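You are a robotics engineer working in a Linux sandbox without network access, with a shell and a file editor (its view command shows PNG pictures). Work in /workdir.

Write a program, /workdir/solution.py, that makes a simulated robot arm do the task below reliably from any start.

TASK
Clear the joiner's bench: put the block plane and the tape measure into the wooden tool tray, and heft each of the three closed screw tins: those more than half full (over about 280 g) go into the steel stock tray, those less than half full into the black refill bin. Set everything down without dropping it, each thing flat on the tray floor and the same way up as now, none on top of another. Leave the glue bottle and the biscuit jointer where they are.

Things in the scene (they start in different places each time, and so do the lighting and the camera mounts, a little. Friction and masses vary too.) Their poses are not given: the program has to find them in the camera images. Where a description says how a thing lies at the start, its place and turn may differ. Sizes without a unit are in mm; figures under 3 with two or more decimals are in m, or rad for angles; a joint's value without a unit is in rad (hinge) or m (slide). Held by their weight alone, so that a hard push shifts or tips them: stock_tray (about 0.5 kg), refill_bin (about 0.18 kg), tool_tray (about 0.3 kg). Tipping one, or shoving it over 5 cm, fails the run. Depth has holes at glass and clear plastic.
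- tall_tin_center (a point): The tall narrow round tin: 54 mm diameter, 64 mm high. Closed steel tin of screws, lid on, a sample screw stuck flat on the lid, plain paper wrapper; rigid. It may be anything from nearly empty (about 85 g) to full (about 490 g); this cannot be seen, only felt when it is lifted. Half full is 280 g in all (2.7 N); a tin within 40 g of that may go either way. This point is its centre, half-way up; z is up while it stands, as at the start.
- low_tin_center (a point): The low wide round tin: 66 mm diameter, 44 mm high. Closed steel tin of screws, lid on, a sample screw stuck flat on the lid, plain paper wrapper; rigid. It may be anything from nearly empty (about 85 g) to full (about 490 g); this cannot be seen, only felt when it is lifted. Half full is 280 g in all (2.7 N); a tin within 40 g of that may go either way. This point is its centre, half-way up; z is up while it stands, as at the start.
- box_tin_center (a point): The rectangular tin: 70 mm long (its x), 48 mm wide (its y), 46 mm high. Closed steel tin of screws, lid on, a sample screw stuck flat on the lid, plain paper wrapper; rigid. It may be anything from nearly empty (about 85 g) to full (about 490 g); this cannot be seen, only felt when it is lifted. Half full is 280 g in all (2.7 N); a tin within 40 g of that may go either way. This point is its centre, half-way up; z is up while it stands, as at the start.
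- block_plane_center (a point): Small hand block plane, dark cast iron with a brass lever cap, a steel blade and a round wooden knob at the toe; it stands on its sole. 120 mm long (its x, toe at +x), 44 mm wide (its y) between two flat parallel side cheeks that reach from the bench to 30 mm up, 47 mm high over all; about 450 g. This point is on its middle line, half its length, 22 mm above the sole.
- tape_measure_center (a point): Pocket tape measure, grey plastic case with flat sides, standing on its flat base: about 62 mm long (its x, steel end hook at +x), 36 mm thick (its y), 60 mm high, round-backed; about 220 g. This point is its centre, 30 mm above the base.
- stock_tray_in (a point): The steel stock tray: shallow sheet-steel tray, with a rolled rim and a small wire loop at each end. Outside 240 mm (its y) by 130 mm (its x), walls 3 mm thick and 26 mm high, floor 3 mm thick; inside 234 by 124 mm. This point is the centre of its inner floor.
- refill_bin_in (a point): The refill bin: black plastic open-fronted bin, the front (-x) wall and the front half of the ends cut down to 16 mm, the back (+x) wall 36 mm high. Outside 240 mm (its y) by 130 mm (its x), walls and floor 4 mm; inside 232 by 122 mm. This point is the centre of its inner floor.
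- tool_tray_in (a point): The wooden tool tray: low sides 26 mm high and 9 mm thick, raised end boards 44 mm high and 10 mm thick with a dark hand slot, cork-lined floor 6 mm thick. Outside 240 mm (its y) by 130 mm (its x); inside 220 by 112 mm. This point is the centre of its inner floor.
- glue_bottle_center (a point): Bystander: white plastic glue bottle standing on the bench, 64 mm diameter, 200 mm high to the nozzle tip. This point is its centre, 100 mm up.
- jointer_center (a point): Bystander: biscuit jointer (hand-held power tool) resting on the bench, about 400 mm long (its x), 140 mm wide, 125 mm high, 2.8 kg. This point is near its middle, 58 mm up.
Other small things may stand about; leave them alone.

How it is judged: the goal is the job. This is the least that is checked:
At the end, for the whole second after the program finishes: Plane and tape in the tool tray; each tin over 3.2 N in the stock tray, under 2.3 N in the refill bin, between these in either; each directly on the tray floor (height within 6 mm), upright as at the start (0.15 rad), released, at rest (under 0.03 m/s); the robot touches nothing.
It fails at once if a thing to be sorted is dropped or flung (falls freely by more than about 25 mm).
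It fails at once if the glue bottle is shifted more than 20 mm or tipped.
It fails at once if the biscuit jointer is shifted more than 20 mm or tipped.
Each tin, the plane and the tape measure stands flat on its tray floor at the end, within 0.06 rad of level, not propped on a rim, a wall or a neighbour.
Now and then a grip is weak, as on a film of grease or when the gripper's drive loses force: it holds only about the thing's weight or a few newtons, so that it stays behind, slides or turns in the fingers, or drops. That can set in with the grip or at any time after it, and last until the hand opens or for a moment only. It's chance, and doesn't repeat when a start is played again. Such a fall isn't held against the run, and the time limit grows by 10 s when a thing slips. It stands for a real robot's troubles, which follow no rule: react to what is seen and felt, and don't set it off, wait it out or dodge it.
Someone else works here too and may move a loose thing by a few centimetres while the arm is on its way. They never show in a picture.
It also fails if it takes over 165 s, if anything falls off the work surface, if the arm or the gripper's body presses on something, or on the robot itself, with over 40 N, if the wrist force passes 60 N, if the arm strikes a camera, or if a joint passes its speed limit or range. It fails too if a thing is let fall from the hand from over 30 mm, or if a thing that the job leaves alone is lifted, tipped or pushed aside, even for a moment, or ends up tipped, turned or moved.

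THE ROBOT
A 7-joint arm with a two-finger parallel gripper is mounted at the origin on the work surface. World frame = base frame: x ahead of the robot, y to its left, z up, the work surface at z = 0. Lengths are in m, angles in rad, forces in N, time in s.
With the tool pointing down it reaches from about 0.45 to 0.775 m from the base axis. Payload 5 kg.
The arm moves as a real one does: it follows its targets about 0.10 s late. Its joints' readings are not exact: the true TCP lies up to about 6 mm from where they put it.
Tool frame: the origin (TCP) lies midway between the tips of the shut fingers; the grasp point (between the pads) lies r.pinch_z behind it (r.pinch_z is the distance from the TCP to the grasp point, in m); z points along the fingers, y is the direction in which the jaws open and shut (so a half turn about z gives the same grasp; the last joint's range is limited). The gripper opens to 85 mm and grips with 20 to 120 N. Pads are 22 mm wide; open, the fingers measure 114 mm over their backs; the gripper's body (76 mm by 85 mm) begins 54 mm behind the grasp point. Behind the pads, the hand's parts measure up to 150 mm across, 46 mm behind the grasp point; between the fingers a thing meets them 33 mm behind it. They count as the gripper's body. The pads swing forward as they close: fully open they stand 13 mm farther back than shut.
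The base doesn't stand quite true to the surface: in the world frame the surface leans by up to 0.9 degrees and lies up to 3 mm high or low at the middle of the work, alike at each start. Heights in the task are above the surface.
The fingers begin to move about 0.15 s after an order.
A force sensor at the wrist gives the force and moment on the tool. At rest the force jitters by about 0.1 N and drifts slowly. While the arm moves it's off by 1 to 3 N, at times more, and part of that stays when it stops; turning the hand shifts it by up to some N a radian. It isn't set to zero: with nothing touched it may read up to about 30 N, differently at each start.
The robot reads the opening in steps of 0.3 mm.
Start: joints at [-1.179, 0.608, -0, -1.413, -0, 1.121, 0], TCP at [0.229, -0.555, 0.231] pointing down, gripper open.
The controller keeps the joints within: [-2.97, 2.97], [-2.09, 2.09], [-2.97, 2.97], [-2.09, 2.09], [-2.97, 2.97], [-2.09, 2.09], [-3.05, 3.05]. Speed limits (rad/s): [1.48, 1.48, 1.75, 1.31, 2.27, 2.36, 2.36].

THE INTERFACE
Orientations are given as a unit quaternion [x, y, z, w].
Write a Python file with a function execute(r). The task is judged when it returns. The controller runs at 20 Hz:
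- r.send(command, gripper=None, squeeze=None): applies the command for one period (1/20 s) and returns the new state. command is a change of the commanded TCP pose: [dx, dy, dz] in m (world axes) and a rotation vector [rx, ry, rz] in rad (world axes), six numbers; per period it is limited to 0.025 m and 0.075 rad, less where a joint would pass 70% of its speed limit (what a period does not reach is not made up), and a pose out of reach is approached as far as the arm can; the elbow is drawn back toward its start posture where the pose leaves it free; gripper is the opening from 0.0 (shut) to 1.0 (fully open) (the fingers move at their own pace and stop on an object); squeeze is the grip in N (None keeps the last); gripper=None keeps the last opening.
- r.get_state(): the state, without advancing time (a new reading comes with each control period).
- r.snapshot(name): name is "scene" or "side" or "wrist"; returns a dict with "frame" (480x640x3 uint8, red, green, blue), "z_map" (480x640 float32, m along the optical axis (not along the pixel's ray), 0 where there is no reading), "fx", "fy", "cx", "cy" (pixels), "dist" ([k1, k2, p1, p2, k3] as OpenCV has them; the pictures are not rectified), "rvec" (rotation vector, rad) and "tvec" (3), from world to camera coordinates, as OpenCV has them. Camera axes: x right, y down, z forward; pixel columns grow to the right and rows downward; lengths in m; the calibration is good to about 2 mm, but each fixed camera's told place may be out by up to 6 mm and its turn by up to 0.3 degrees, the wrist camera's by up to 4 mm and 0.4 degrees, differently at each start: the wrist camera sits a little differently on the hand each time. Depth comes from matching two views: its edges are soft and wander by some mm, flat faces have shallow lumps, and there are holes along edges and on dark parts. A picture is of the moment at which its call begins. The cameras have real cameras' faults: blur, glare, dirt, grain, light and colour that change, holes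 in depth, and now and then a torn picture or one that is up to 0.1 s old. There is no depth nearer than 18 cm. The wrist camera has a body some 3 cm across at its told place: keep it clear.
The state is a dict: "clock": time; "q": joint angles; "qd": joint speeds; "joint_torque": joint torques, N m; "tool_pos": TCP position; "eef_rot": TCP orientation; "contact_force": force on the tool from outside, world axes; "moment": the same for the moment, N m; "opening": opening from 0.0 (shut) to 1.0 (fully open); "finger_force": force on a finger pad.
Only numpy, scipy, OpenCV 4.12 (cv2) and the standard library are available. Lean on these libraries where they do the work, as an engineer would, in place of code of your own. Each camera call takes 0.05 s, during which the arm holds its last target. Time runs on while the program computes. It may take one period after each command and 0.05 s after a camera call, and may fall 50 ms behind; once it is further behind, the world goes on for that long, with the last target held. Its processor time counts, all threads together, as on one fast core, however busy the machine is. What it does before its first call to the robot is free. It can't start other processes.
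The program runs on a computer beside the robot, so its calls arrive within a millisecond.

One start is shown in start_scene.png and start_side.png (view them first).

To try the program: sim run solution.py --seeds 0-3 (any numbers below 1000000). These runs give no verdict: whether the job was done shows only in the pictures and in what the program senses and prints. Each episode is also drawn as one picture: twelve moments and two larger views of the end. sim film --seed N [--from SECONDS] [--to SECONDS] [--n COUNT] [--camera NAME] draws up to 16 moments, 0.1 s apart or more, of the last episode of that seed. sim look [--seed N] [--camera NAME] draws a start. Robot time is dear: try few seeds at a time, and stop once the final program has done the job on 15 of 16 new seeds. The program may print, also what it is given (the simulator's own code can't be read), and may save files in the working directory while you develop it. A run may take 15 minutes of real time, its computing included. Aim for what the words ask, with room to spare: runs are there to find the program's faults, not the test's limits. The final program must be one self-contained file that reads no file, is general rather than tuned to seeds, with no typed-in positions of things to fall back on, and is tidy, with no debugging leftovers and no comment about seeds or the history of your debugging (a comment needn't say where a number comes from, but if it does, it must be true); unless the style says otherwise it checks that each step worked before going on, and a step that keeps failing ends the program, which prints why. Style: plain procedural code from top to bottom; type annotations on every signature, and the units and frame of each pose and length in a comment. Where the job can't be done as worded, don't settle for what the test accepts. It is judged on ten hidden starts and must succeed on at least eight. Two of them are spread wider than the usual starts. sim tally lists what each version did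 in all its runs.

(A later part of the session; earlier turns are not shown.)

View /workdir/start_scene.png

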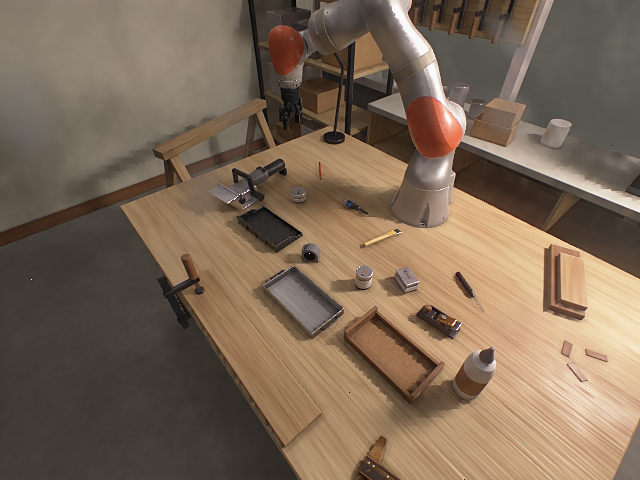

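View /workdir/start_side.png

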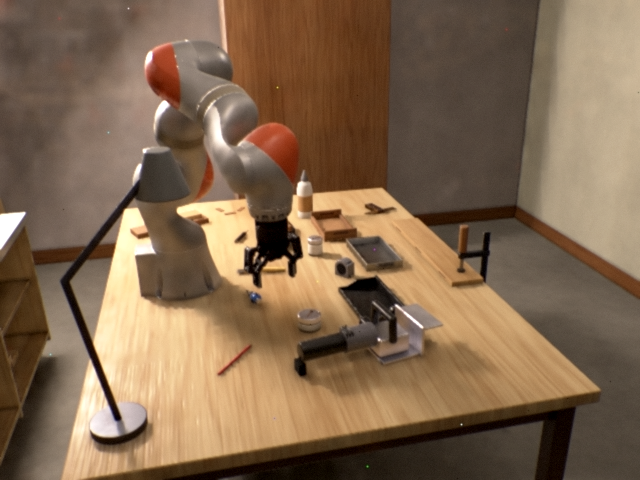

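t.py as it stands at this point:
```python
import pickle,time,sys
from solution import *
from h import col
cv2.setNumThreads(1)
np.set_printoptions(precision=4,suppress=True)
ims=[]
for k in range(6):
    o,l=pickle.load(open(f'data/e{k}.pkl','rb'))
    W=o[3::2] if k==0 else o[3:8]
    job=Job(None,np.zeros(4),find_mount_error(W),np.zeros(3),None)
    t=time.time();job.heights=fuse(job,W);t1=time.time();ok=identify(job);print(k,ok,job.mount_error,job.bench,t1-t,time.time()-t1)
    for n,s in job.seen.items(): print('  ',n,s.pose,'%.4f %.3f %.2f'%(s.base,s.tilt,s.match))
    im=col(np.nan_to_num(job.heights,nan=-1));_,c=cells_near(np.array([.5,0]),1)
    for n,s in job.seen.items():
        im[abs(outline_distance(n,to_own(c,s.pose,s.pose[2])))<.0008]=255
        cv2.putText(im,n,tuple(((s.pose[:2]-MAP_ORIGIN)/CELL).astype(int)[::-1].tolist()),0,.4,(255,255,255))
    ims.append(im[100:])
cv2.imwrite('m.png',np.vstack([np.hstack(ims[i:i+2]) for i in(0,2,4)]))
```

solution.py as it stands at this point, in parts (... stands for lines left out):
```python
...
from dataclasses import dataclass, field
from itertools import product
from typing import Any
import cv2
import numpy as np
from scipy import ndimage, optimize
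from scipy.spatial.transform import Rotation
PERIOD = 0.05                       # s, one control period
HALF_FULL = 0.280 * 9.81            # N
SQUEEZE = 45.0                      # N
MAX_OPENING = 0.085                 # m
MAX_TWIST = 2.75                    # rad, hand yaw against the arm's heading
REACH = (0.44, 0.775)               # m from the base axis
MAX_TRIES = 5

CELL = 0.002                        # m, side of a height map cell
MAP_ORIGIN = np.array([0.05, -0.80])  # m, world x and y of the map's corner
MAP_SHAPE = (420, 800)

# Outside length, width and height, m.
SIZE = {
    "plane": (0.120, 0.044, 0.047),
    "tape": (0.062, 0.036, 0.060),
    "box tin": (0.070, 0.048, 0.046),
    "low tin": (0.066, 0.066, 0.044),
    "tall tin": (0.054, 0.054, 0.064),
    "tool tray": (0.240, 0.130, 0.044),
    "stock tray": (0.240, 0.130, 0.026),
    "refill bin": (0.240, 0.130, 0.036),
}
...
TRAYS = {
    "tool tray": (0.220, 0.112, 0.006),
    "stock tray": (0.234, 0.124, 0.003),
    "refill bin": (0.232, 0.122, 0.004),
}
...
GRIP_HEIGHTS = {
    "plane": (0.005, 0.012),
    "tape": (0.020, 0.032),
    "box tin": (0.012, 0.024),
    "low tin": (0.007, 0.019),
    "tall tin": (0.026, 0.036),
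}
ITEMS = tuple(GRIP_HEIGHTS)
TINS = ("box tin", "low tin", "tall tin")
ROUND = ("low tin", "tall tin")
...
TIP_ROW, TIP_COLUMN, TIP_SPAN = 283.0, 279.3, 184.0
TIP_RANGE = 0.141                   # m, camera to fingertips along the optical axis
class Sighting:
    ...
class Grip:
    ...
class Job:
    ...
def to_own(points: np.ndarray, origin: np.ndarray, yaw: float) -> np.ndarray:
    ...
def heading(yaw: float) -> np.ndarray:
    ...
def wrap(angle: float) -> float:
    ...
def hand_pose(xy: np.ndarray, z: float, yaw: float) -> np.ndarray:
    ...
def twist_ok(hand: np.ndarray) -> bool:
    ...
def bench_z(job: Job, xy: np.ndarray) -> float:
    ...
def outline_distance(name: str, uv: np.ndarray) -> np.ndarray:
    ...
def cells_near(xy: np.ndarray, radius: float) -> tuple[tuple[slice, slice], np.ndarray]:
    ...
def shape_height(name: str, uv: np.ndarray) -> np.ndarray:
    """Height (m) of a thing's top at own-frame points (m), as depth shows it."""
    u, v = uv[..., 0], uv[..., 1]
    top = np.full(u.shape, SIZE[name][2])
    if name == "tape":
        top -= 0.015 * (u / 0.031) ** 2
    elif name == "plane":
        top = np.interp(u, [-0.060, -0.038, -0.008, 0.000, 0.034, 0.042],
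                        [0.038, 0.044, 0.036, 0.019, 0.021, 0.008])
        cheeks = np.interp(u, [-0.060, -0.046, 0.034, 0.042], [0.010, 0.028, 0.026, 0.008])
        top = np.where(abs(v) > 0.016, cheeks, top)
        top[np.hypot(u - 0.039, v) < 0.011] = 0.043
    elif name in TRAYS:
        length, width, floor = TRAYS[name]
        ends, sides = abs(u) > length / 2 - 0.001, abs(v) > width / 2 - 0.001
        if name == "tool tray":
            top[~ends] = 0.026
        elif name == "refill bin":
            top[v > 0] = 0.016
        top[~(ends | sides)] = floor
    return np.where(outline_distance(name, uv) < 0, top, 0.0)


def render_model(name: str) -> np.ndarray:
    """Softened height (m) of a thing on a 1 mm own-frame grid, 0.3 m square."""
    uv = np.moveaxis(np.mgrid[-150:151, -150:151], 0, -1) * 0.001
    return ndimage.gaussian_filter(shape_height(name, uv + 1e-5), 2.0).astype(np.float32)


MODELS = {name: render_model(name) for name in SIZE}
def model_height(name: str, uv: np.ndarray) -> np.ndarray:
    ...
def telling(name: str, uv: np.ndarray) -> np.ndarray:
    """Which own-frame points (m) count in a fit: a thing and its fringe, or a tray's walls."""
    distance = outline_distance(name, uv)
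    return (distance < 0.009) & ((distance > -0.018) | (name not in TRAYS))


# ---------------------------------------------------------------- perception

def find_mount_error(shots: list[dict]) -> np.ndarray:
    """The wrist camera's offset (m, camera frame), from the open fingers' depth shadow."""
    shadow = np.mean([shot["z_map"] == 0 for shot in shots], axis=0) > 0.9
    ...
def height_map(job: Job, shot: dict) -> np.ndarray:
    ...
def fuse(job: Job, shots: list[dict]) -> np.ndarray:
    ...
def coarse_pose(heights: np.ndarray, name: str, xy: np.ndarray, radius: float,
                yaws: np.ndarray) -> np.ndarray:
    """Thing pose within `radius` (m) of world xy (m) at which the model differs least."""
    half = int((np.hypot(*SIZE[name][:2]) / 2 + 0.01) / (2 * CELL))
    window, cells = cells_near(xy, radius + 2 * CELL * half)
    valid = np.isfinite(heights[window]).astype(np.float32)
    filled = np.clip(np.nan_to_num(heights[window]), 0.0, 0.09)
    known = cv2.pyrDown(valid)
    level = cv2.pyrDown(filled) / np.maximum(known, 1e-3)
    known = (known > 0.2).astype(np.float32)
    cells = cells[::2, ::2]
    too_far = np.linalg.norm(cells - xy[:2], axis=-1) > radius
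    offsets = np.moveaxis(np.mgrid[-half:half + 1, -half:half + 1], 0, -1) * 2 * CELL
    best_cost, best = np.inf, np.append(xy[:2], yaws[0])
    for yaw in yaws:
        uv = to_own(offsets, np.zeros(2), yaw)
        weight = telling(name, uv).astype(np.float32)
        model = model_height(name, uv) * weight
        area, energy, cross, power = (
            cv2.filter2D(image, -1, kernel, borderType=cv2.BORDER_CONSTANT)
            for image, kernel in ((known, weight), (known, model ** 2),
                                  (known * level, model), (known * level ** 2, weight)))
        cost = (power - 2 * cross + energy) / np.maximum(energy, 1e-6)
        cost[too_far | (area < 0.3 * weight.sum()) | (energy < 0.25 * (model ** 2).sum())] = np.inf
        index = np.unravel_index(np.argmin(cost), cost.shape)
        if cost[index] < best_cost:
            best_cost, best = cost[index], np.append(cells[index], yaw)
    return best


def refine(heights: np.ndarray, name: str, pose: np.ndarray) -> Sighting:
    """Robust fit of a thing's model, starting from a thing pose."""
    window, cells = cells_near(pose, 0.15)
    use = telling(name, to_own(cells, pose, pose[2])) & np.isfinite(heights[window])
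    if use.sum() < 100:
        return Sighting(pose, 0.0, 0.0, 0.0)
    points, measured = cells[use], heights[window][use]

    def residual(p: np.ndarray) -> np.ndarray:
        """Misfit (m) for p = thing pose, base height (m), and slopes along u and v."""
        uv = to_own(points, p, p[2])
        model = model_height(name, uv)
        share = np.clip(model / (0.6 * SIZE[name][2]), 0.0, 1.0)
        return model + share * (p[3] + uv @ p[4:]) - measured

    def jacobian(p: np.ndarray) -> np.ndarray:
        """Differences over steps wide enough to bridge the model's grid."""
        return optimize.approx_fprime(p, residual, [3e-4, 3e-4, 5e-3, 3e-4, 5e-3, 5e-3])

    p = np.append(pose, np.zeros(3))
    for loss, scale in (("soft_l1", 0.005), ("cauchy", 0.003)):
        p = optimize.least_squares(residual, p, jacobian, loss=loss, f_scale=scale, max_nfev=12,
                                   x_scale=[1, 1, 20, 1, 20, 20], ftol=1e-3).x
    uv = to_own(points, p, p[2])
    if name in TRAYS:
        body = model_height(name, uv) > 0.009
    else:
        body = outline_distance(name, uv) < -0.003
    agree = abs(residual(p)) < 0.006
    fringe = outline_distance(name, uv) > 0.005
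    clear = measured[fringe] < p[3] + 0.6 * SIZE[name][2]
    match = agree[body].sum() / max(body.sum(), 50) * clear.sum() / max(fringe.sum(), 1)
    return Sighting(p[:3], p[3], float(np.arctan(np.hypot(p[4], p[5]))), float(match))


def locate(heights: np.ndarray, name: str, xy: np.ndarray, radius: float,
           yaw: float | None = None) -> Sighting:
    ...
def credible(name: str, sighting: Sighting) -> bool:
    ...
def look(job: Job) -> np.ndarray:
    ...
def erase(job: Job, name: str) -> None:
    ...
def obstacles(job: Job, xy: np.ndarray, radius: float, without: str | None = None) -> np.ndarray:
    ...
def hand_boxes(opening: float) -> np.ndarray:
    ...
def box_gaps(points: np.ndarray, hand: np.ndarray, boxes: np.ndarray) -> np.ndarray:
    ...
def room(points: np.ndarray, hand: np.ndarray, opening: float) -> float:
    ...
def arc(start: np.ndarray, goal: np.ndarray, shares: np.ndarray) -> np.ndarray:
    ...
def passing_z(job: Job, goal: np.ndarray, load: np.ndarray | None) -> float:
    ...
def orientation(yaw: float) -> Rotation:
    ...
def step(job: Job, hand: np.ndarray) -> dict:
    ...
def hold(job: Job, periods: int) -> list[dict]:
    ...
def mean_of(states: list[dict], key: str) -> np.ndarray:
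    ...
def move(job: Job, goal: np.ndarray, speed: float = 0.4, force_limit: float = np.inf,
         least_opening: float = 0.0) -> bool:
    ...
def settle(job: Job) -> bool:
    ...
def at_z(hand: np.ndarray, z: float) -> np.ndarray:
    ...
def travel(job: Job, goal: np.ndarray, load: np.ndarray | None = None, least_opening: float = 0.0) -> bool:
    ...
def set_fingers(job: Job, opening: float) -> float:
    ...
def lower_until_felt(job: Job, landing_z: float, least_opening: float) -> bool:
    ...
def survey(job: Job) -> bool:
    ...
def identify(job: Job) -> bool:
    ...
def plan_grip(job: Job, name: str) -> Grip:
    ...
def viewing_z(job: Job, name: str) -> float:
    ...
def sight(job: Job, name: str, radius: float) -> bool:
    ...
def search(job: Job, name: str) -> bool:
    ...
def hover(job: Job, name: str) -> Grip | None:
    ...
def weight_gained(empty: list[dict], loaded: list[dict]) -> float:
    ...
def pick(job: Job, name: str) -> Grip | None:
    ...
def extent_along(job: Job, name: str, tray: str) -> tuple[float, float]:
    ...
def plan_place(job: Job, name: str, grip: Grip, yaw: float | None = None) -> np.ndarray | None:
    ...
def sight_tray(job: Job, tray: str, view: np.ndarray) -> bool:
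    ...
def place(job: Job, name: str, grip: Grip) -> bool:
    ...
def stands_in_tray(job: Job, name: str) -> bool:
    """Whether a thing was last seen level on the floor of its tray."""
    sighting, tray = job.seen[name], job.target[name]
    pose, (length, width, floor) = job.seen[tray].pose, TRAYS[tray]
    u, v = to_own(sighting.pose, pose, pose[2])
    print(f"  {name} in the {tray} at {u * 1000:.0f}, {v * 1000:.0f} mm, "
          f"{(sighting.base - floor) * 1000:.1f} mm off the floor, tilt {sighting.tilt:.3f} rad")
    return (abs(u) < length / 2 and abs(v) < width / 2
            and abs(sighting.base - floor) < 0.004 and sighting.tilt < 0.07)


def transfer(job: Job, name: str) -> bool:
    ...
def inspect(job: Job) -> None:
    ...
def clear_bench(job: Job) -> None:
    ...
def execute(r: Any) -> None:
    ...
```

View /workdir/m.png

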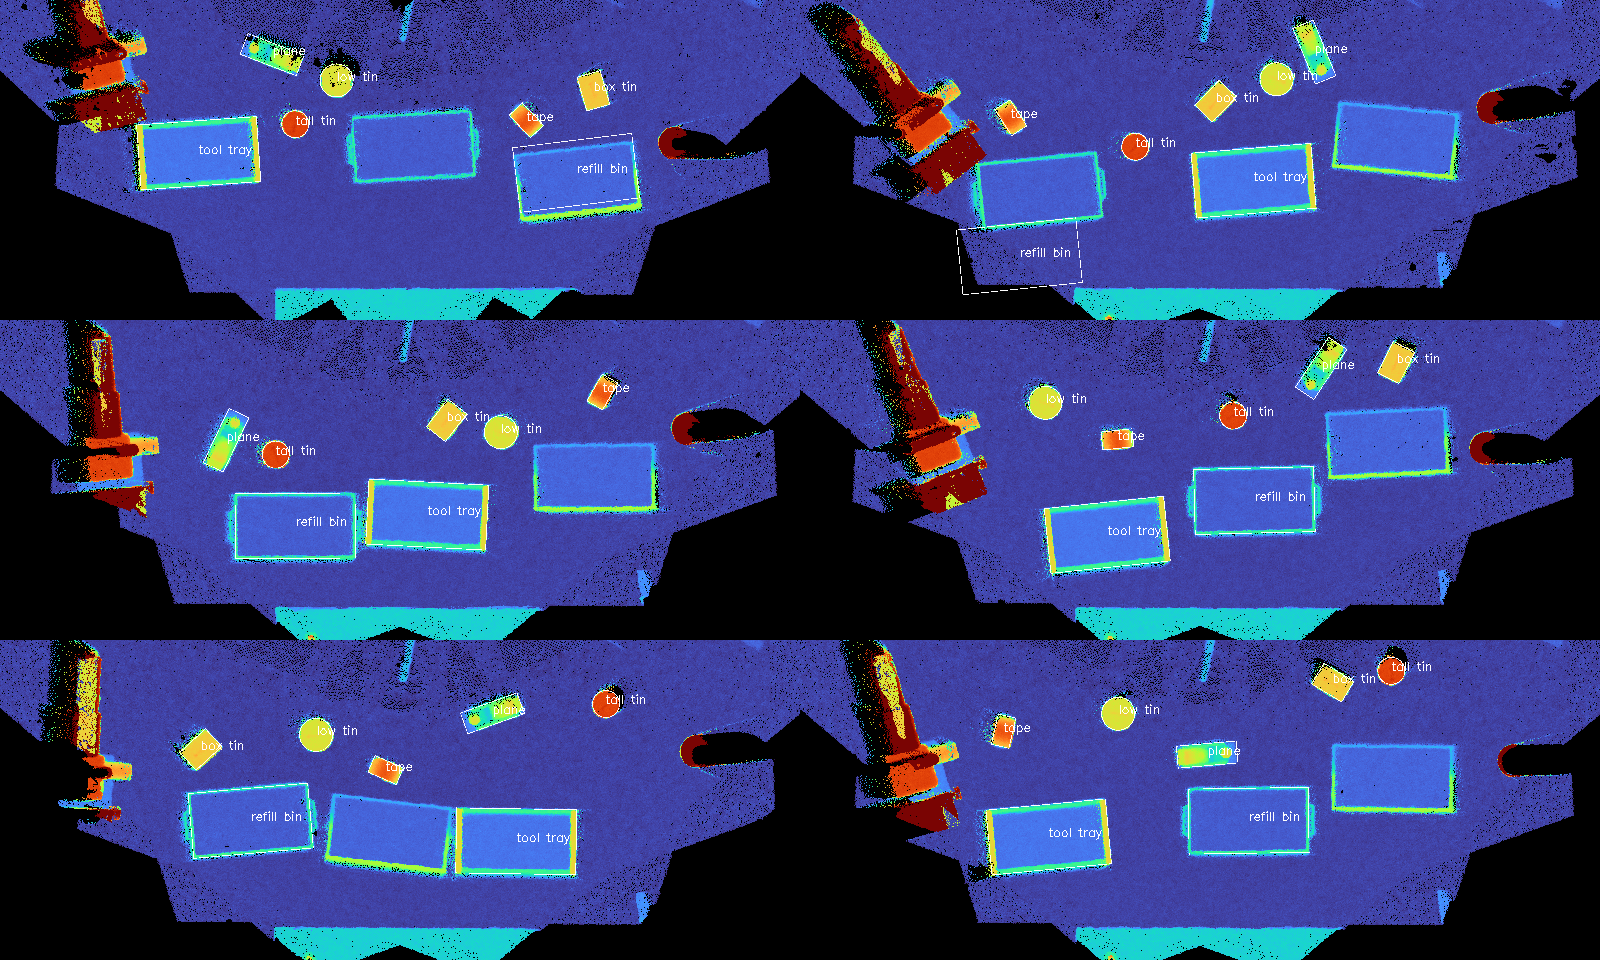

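```bash
cd /workdir; cat > g2.py <<'E'
import pickle
from solution import *
np.set_printoptions(linewidth=250)
for k,ps in((3,[(.6111,.1088,1.595),(.6796,-.1855,1.6748),(.497,.377,1.62)]),(4,[(.6115,-.2986,1.658),(.637,-.025,1.45)])):
  o,l=pickle.load(open(f'data/e{k}.pkl','rb'))
  job=Job(None,np.zeros(4),find_mount_error(o[3:8]),np.zeros(3),None)
  for H in (fuse(job,o[3:8]),fuse(job,o[5:6])):
    for p in ps:
        p=np.array(p);w,c=cells_near(p,.16);uv=to_own(c,p,p[2])*1000;h=H[w]*1000
        f=lambda m:int(np.nan_to_num(np.nanmedian(h[m]),nan=-9))
        print(k,p,'v',[f((abs(uv[...,0])<90)&(abs(uv[...,1]-v)<1)) for v in [*range(-75,-48,2),*range(49,76,2)]])
        for a,b in((20,50),(-50,-20)):print('   u',[f((uv[...,1]>a)&(uv[...,1]<b)&(abs(uv[...,0]-u)<1)) for u in [*range(-135,-104,2),*range(105,136,2)]])
E
python3 g2.py 2>/dev/null
```

```text
3 [0.6111 0.1088 1.595 ] v [1, 2, 5, 11, 16, 22, 25, 25, 10, 3, 3, 3, 3, 3, 3, 3, 3, 3, 3, 4, 7, 20, 22, 17, 3, 0, 0, 0]
   u [1, 0, 0, 1, 0, 9, 17, 17, 25, 23, 4, 3, 3, 3, 3, 3, 3, 3, 3, 3, 4, 11, 25, 24, 16, 8, 0, 2, 1, 1, 1, 2]
   u [1, 0, 1, 1, 1, 3, 7, 24, 25, 21, 3, 3, 3, 3, 3, 3, 3, 3, 3, 3, 4, 23, 25, 24, 22, 11, 8, 8, 3, 1, 1, 0]
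3 [ 0.6796 -0.1855  1.6748] v [2, 6, 10, 15, 19, 23, 25, 26, 26, 25, 16, 6, 6, 6, 6, 7, 11, 18, 24, 25, 26, 25, 17, 1, 0, 0, 0, 0]
   u [1, 0, 0, 0, 1, 1, 19, 20, 41, 44, 44, 43, 42, 32, 5, 5, 6, 7, 38, 42, 43, 44, 43, 40, 1, 0, 0, 0, 0, 0, 0, 0]
   u [1, 1, 0, 0, 0, 0, 16, 22, 41, 44, 44, 44, 43, 31, 6, 6, 7, 7, 34, 43, 44, 44, 44, 43, 25, 0, 0, 0, 0, 0, 0, 0]
3 [0.497 0.377 1.62 ] v [0, 0, 1, 6, 18, 32, 35, 35, 33, 13, 5, 4, 4, 4, 4, 4, 4, 4, 4, 4, 6, 11, 12, 8, 4, 2, 0, 0]
   u [0, 0, 0, 0, 0, 0, 7, 15, 14, 11, 5, 4, 5, 5, 4, 4, 4, 4, 4, 5, 12, 15, 14, 11, 9, 4, 4, 0, 3, 1, 1, 0]
   u [0, 0, 0, 0, 0, 1, 12, 31, 31, 18, 9, 4, 4, 4, 4, 4, 4, 4, 4, 5, 21, 33, 32, 30, 31, 19, 5, 1, 0, 0, 0, 0]
3 [0.6111 0.1088 1.595 ] v [0, 0, 1, 5, 10, 19, 24, 26, 14, 3, 3, 3, 3, 2, 3, 2, 2, 2, 3, 3, 4, 16, 23, 20, 11, 3, 0, 0]
   u [1, 0, 2, 1, 4, 2, 7, 19, 25, 21, 5, 3, 3, 3, 3, 3, 3, 3, 3, 3, 3, 4, 24, 25, 24, 20, 20, 18, 18, 10, 6, 8]
   u [1, 1, 2, 1, 2, 5, 11, 21, 25, 9, 2, 2, 2, 2, 3, 3, 3, 2, 3, 3, 3, 26, 27, 25, 22, 20, 19, 22, 17, 17, 2, 1]
3 [ 0.6796 -0.1855  1.6748] v [1, 3, 7, 12, 18, 22, 25, 26, 26, 25, 12, 6, 6, 6, 6, 6, 7, 13, 23, 25, 26, 24, 14, 4, 0, 0, 0, 0]
   u [25, 29, -9, 32, 33, 34, 38, 40, 42, 43, 44, 44, 43, 25, 6, 5, 26, 35, 40, 43, 44, 44, 43, 35, 0, 0, 0, 0, 0, 0, 0, 0]
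   u [21, 26, 25, 26, 32, 35, 36, 38, 41, 43, 43, 44, 43, 35, 6, 6, 25, 34, 41, 43, 44, 43, 43, 42, 28, 0, 0, 0, 0, 0, 0, 0]
3 [0.497 0.377 1.62 ] v [0, 0, 0, 0, 6, 28, 34, 35, 34, 27, 12, 5, 4, 4, 4, 3, 4, 4, 3, 4, 5, 11, 13, 12, 8, 5, 2, 0]
   u [0, 0, 0, 0, 0, 0, 0, 14, 16, 15, 13, 10, 8, 6, 5, 4, 4, 3, 5, 7, 15, 16, 14, 13, 16, 12, 11, 8, 12, 7, 4, -9]
   u [0, 0, 0, 0, 0, 0, 2, 32, 33, 32, 30, -9, -9, -9, 18, 14, 4, 4, 4, 5, 28, 33, 33, 32, 31, 29, -9, 26, -9, -9, -9, -9]
4 [ 0.6115 -0.2986  1.658 ] v [0, 1, 3, 8, 14, 22, 25, 25, 12, 3, 3, 3, 3, 3, 3, 3, 3, 3, 3, 4, 9, 22, 23, 20, 5, 1, 0, 0]
   u [2, 6, 5, 4, 7, 10, 15, 20, 25, 24, 3, 3, 3, 3, 3, 3, 4, 5, 4, 6, 6, 16, 24, 24, 20, 3, 0, 0, 0, 0, 0, 0]
   u [6, 7, 8, 9, 11, 15, 22, 24, 26, 26, 6, 3, 3, 3, 3, 3, 3, 3, 3, 3, 12, 21, 25, 25, 22, 12, 11, 1, 8, 2, 1, 0]
4 [ 0.637 -0.025  1.45 ] v [7, 13, 23, 26, 30, 34, 35, 36, 35, 17, 4, 4, 4, 4, 4, 4, 4, 4, 4, 5, 8, 12, 12, 4, 0, 0, 0, 0]
   u [0, 0, 0, 0, 1, 0, 0, 3, 9, 14, 14, 14, 11, 5, 4, 4, 4, 4, 4, 4, 4, 6, 11, 15, 15, 13, 10, 5, 6, 4, 11, 33]
   u [1, 0, 1, 0, 0, 1, 1, 1, 1, 19, 31, 32, 23, 5, 4, 4, 4, 4, 4, 4, 4, 4, 24, 32, 33, 32, 15, 9, 15, 13, 3, 16]
4 [ 0.6115 -0.2986  1.658 ] v [0, 0, 1, 5, 12, 22, 26, 21, 4, 3, 3, 3, 3, 3, 3, 2, 3, 3, 3, 3, 5, 22, 24, 20, 13, 5, 1, 0]
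   u [15, 14, 19, 21, 20, 21, 22, 24, 25, 23, 3, 3, 3, 3, 3, 3, 6, 8, 14, 16, 20, 24, 25, 26, 0, 0, 0, 0, 0, 0, 0, 0]
   u [13, 15, 22, 20, 20, 22, 23, 25, 25, 27, 16, 4, 3, 3, 3, 3, 6, 7, 14, 14, 16, 22, 25, 26, 23, 14, 4, 1, 2, 0, 0, 0]
4 [ 0.637 -0.025  1.45 ] v [6, 10, 18, 24, 29, 34, 35, 36, 35, 31, 4, 4, 4, 4, 4, 4, 4, 4, 4, 4, 7, 12, 11, 4, 0, 0, 0, 0]
   u [0, 0, 0, 0, 0, 1, 3, 6, 10, 16, 15, 16, 11, 4, 4, 3, 3, 4, 3, 4, 4, 4, 5, 13, 15, 12, 4, 1, 0, 0, 0, 37]
   u [0, 0, 1, 2, 8, 10, 15, 22, 23, 28, 30, 29, 5, 3, 3, 4, 4, 4, 4, 4, 3, 4, 17, 31, 33, 31, 22, -9, 12, 1, 0, 0]
```

```bash
cd /workdir; python3 - <<'E'
s=open('solution.py').read()
def rep(a,b):
    global s
    assert s.count(a)==1,a
    s=s.replace(a,b)
rep('''        ends, sides = abs(u) > length / 2 - 0.001, abs(v) > width / 2 - 0.001
        if name == "tool tray":
            top[~ends] = 0.026
        elif name == "refill bin":
            top[v > 0] = 0.016
        top[~(ends | sides)] = floor
''','''        ends, sides = abs(u) > length / 2 - WALL_SPREAD, abs(v) > width / 2 - WALL_SPREAD
        if name == "tool tray":
            top[~ends] = 0.026
        elif name == "refill bin":
            top[v > 0] = 0.015
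        top[~(ends | sides)] = floor
        return np.where(outline_distance(name, uv) < WALL_SPREAD, top, 0.0)
''')
rep('''MAP_SHAPE = (420, 800)
''','''MAP_SHAPE = (420, 800)
WALL_SPREAD = 0.0025                # m, by which depth fattens a thin wall on each side
''')
rep("shape_height(name, uv + 1e-5), 2.0)","shape_height(name, uv + 1e-5), 1.7)")
rep('''        cost = (power - 2 * cross + energy) / np.maximum(energy, 1e-6)
        cost[too_far | (area < 0.3 * weight.sum()) | (energy < 0.25 * (model ** 2).sum())] = np.inf
''','''        # Squared misfit where seen; a part that is unseen counts as half missed.
        cost = (power - 2 * cross + energy / 2) / (model ** 2).sum()
        cost[too_far] = np.inf
''')
rep('''        area, energy, cross, power = (
            cv2.filter2D(image, -1, kernel, borderType=cv2.BORDER_CONSTANT)
            for image, kernel in ((known, weight), (known, model ** 2),
                                  (known * level, model), (known * level ** 2, weight)))
''','''        energy, cross, power = (
            cv2.filter2D(image, -1, kernel, borderType=cv2.BORDER_CONSTANT)
            for image, kernel in ((known, model ** 2), (known * level, model), (known * level ** 2, weight)))
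''')
rep('''        share = np.clip(model / (0.6 * SIZE[name][2]), 0.0, 1.0)
''','''        share = 0.0 if name in TRAYS else np.clip(model / (0.6 * SIZE[name][2]), 0.0, 1.0)
''')
rep('''    if name in TRAYS:
        body = model_height(name, uv) > 0.009
    else:
        body = outline_distance(name, uv) < -0.003
    agree = abs(residual(p)) < 0.006
    fringe = outline_distance(name, uv) > 0.005
    clear = measured[fringe] < p[3] + 0.6 * SIZE[name][2]
    match = agree[body].sum() / max(body.sum(), 50) * clear.sum() / max(fringe.sum(), 1)
''','''    distance = outline_distance(name, uv)
    if name in TRAYS:
        body, fringe = abs(distance + 0.002) < 0.002, distance < -0.015
    else:
        body, fringe = distance < -0.003, distance > 0.005
    agree = abs(residual(p)[body]) < 0.006
    clear = measured[fringe] < p[3] + 0.6 * SIZE[name][2]
    match = agree.sum() / max(body.sum(), 100) * clear.sum() / max(fringe.sum(), 1)
''')
rep("sighting.tilt < 0.07","sighting.tilt < 0.12")
open('solution.py','w').write(s)
E
python3 t.py | grep -v -E "tin|tape|plane"
```

View /workdir/m.png

```text
0 True [-0.0029  0.0028  0.0008] [-0.0133 -0.0161  0.0046] 0.12960195541381836 2.538058042526245
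   tool tray [ 0.5565 -0.4038  1.6408] 0.0000 0.000 0.95
   refill bin [0.6126 0.3548 1.6833] 0.0000 0.000 0.82
   stock tray [0.5427 0.0266 1.6291] 0.0000 0.000 0.76
1 True [0.0004 0.004  0.0031] [-0.009 -0.017  0.005] 0.11493515968322754 2.887279510498047
   tool tray [0.6129 0.1073 1.6528] 0.0000 0.000 0.94
   refill bin [0.5306 0.3921 1.4713] 0.0000 0.000 0.91
   stock tray [ 0.6315 -0.321   1.6696] 0.0000 0.000 0.90
2 True [-0.0002 -0.0007  0.0039] [-0.0138 -0.0151  0.0062] 0.10935020446777344 2.4938056468963623
   tool tray [0.6408 0.0544 1.5208] 0.0000 0.000 0.94
   stock tray [ 0.6629 -0.21    1.5731] 0.0000 0.000 0.91
   refill bin [0.5651 0.3897 1.5759] 0.0000 0.000 0.85
3 True [-0.      0.0012 -0.0008] [-0.0146 -0.0137  0.0057] 0.10553097724914551 3.3455848693847656
   tool tray [ 0.681  -0.186   1.6781] 0.0000 0.000 0.92
   stock tray [0.6108 0.1084 1.5926] 0.0000 0.000 0.85
   refill bin [0.4962 0.3758 1.6216] 0.0000 0.000 0.88
4 True [ 0.0007 -0.0021  0.0015] [-0.011  -0.0155  0.0058] 0.09949207305908203 2.491628646850586
   tool tray [0.6543 0.2323 1.5547] 0.0000 0.000 0.95
   stock tray [ 0.6111 -0.2994  1.6571] 0.0000 0.000 0.92
   refill bin [ 0.6378 -0.0219  1.4532] 0.0000 0.000 0.88
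5 True [ 0.0012  0.002  -0.0023] [-0.0142 -0.0145  0.0056] 0.11529231071472168 2.553262948989868
   tool tray [ 0.6454 -0.3037  1.6647] 0.0000 0.000 0.95
   refill bin [0.5265 0.3859 1.5553] 0.0000 0.000 0.92
   stock tray [0.6113 0.0967 1.5837] 0.0000 0.000 0.84
```

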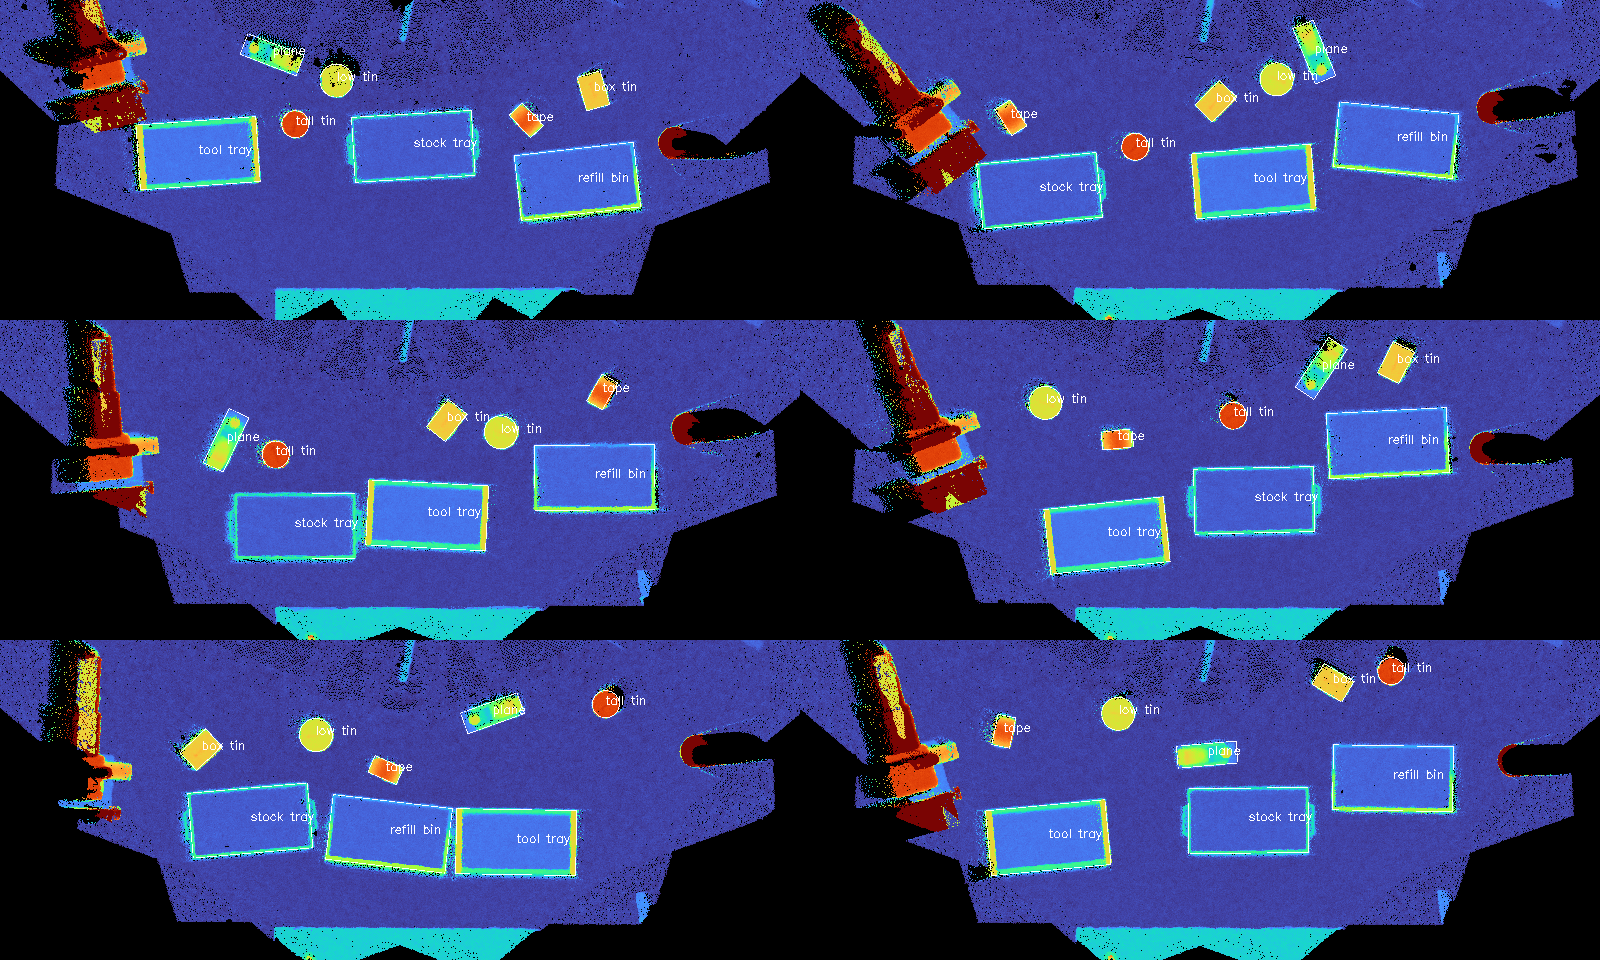

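```bash
cd /workdir; mkdir -p logs; cat > tail.py <<'E'

import pickle, os, time as _t
_execute, _locate, _look = execute, locate, look
LOG = dict(states=[], shots=[], fits=[], views=[])
class _R:
    def __init__(s, r): s.r = r
    def get_state(s): return s.r.get_state()
    def send(s, *a, **k):
        st = s.r.send(*a, **k); LOG['states'].append(st); return st
    def snapshot(s, n):
        d = s.r.snapshot(n); LOG['shots'].append((s.r.get_state()['clock'], d)); return d
def locate(h, name, xy, radius, yaw=None):
    s = _locate(h, name, xy, radius, yaw)
    t = LOG['states'][-1]['clock']
    LOG['fits'].append((t, name, s.pose.copy(), s.base, s.tilt, s.match, h.astype(np.float16) if radius < .5 else None))
    if radius < .5 and (s.match < .8 or np.linalg.norm(s.pose[:2]-xy[:2]) > .006):
        print(f"      [{t:.1f}] {name} shift {np.round((s.pose[:2]-xy[:2])*1000,1)} base {s.base*1000:.1f} tilt {s.tilt:.2f} match {s.match:.2f}")
    return s
def execute(r):
    try: _execute(_R(r))
    finally:
        print('end', r.get_state()['clock'])
        f = LOG['fits'][0]; fn = f"logs/{int(abs(f[2][0])*1000)}_{int(abs(f[2][1])*1000)}.pkl"; print(fn)
        LOG['shots'] = LOG['shots'][:6] + LOG['shots'][6::3]
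        pickle.dump(LOG, open(fn, 'wb'))
E
cat > run.sh <<'E'
cat solution.py tail.py > dev.py; sim run dev.py --seeds $1
E
time sh run.sh 1
```

```text
seed 1: stopped at 122.87 s: the program stopped with an error, or used up its computing time (122.87 s, 4.97 s of it while the program computed)
  peaks (forces smoothed over 0.04 s; joint_speed as a share of its limit): {'wrist_N': 36.46, 'joint_speed': 0.7}
  printed:
    Traceback (most recent call last):
      File "/workdir/dev.py", line 840, in execute
        pickle.dump(LOG, open(fn, 'wb'))
        ~~~~~~~~~~~^^^^^^^^^^^^^^^^^^^^^
    OSError: [Errno 27] File too large
    21.0 s: box tin
      weight 3.01 N by the wrist, 2.97 N by the shoulder
      landing felt 0.2 mm above the expected height
      box tin in the stock tray at -71, -2 mm, 1.4 mm off the floor, tilt 0.009 rad
    40.2 s: low tin
      weight 4.14 N by the wrist, 4.04 N by the shoulder
      landing felt 0.1 mm above the expected height
      low tin in the stock tray at 9, -3 mm, -0.6 mm off the floor, tilt 0.005 rad
    54.7 s: tall tin
      weight 1.95 N by the wrist, 1.85 N by the shoulder
      landing felt -0.2 mm above the expected height
      tall tin in the refill bin at 1, -3 mm, -0.3 mm off the floor, tilt 0.013 rad
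    69.1 s: tape
      weight 0.03 N by the wrist, 0.10 N by the shoulder
      it slipped out of the fingers
    77.2 s: tape
      weight 2.32 N by the wrist, 2.37 N by the shoulder
      landing felt 0.0 mm above the expected height
      tape in the tool tray at 68, -3 mm, 0.6 mm off the floor, tilt 0.017 rad
    94.3 s: plane
      weight 4.36 N by the wrist, 4.62 N by the shoulder
      landing felt -0.4 mm above the expected height
      plane in the tool tray at -37, -2 mm, 2.4 mm off the floor, tilt 0.029 rad
          [115.1] tool tray shift [-2.  -7.4] base 0.0 tilt 0.00 match 0.98
      plane in the tool tray at -31, -2 mm, 2.7 mm off the floor, tilt 0.041 rad
      tape in the tool tray at 71, -1 mm, 0.4 mm off the floor, tilt 0.039 rad
          [118.9] stock tray shift [  1.6 -53.9] base 0.0 tilt 0.00 match 0.72
          [118.9] box tin shift [-3.7 53.9] base 4.3 tilt 0.00 match 0.97
      box tin in the stock tray at -17, -2 mm, 1.3 mm off the floor, tilt 0.004 rad
          [118.9] low tin shift [ -1.2 -25.3] base 5.9 tilt 0.02 match 0.81
      low tin in the stock tray at -17, -0 mm, 2.9 mm off the floor, tilt 0.015 rad
      tall tin in the refill bin at 3, -2 mm, -0.4 mm off the floor, tilt 0.012 rad
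    the bench is clear
    end 122.8667
    logs/359_256.pkl
seed 1 drawn, picture: /workdir/pics/film_7_1.png
1 run

real	2m29.666s
user	0m0.031s
sys	0m0.008s
```

View /workdir/pics/film_7_1.png

```bash
cd /workdir; ls -la logs; wc -l solution.py
```

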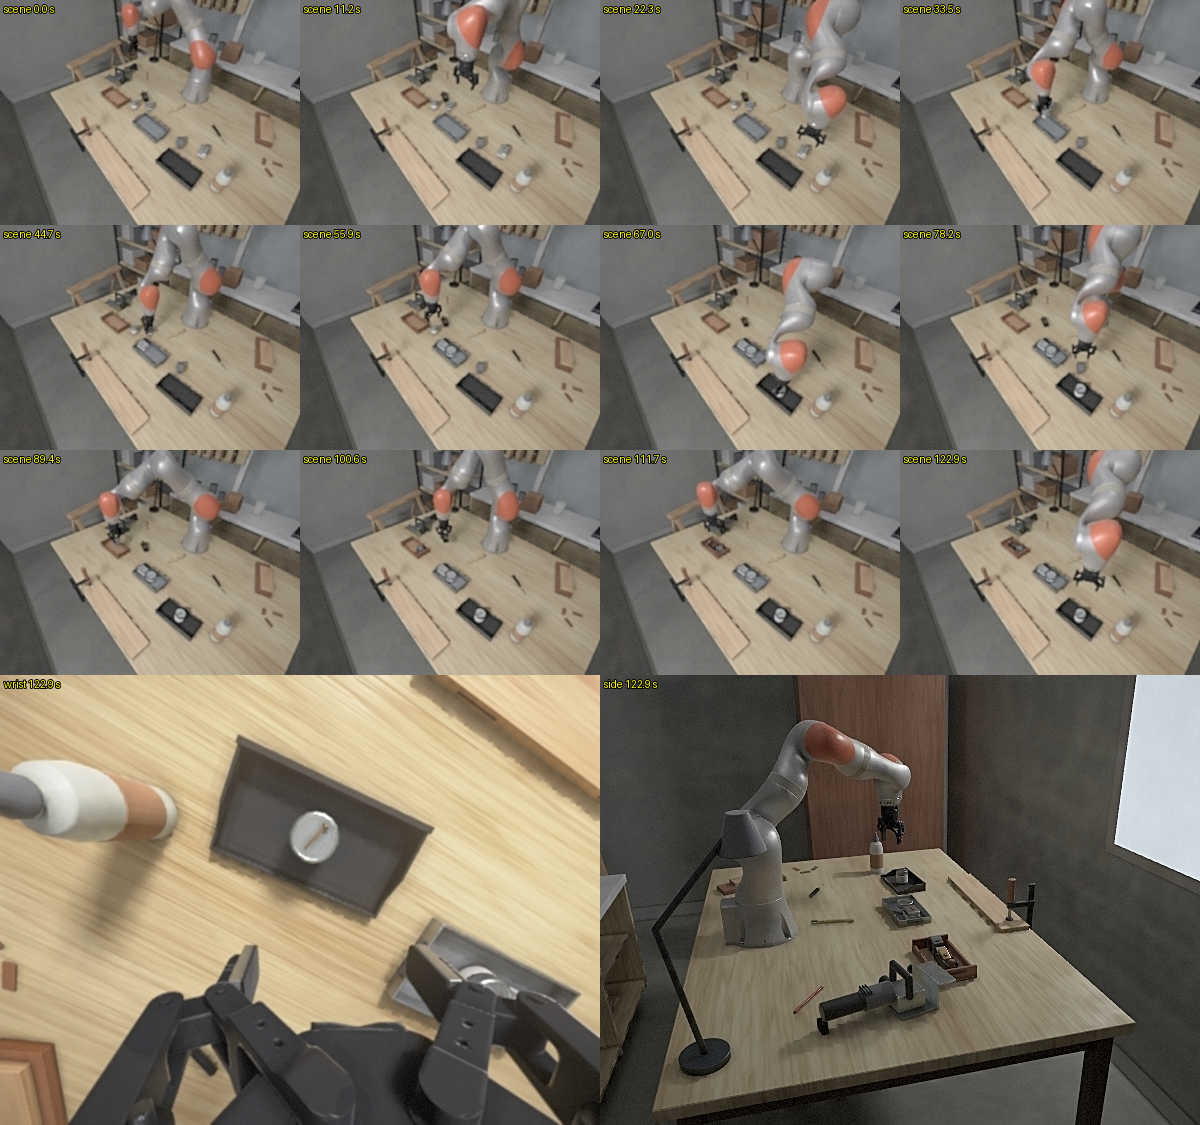

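```text
total 65544
drwxr-xr-x 2 agent agent     4096 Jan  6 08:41 .
drwxr-xr-x 5 agent agent     4096 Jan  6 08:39 ..
-rw-r--r-- 1 agent agent 67108864 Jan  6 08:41 359_256.pkl
815 solution.py
```

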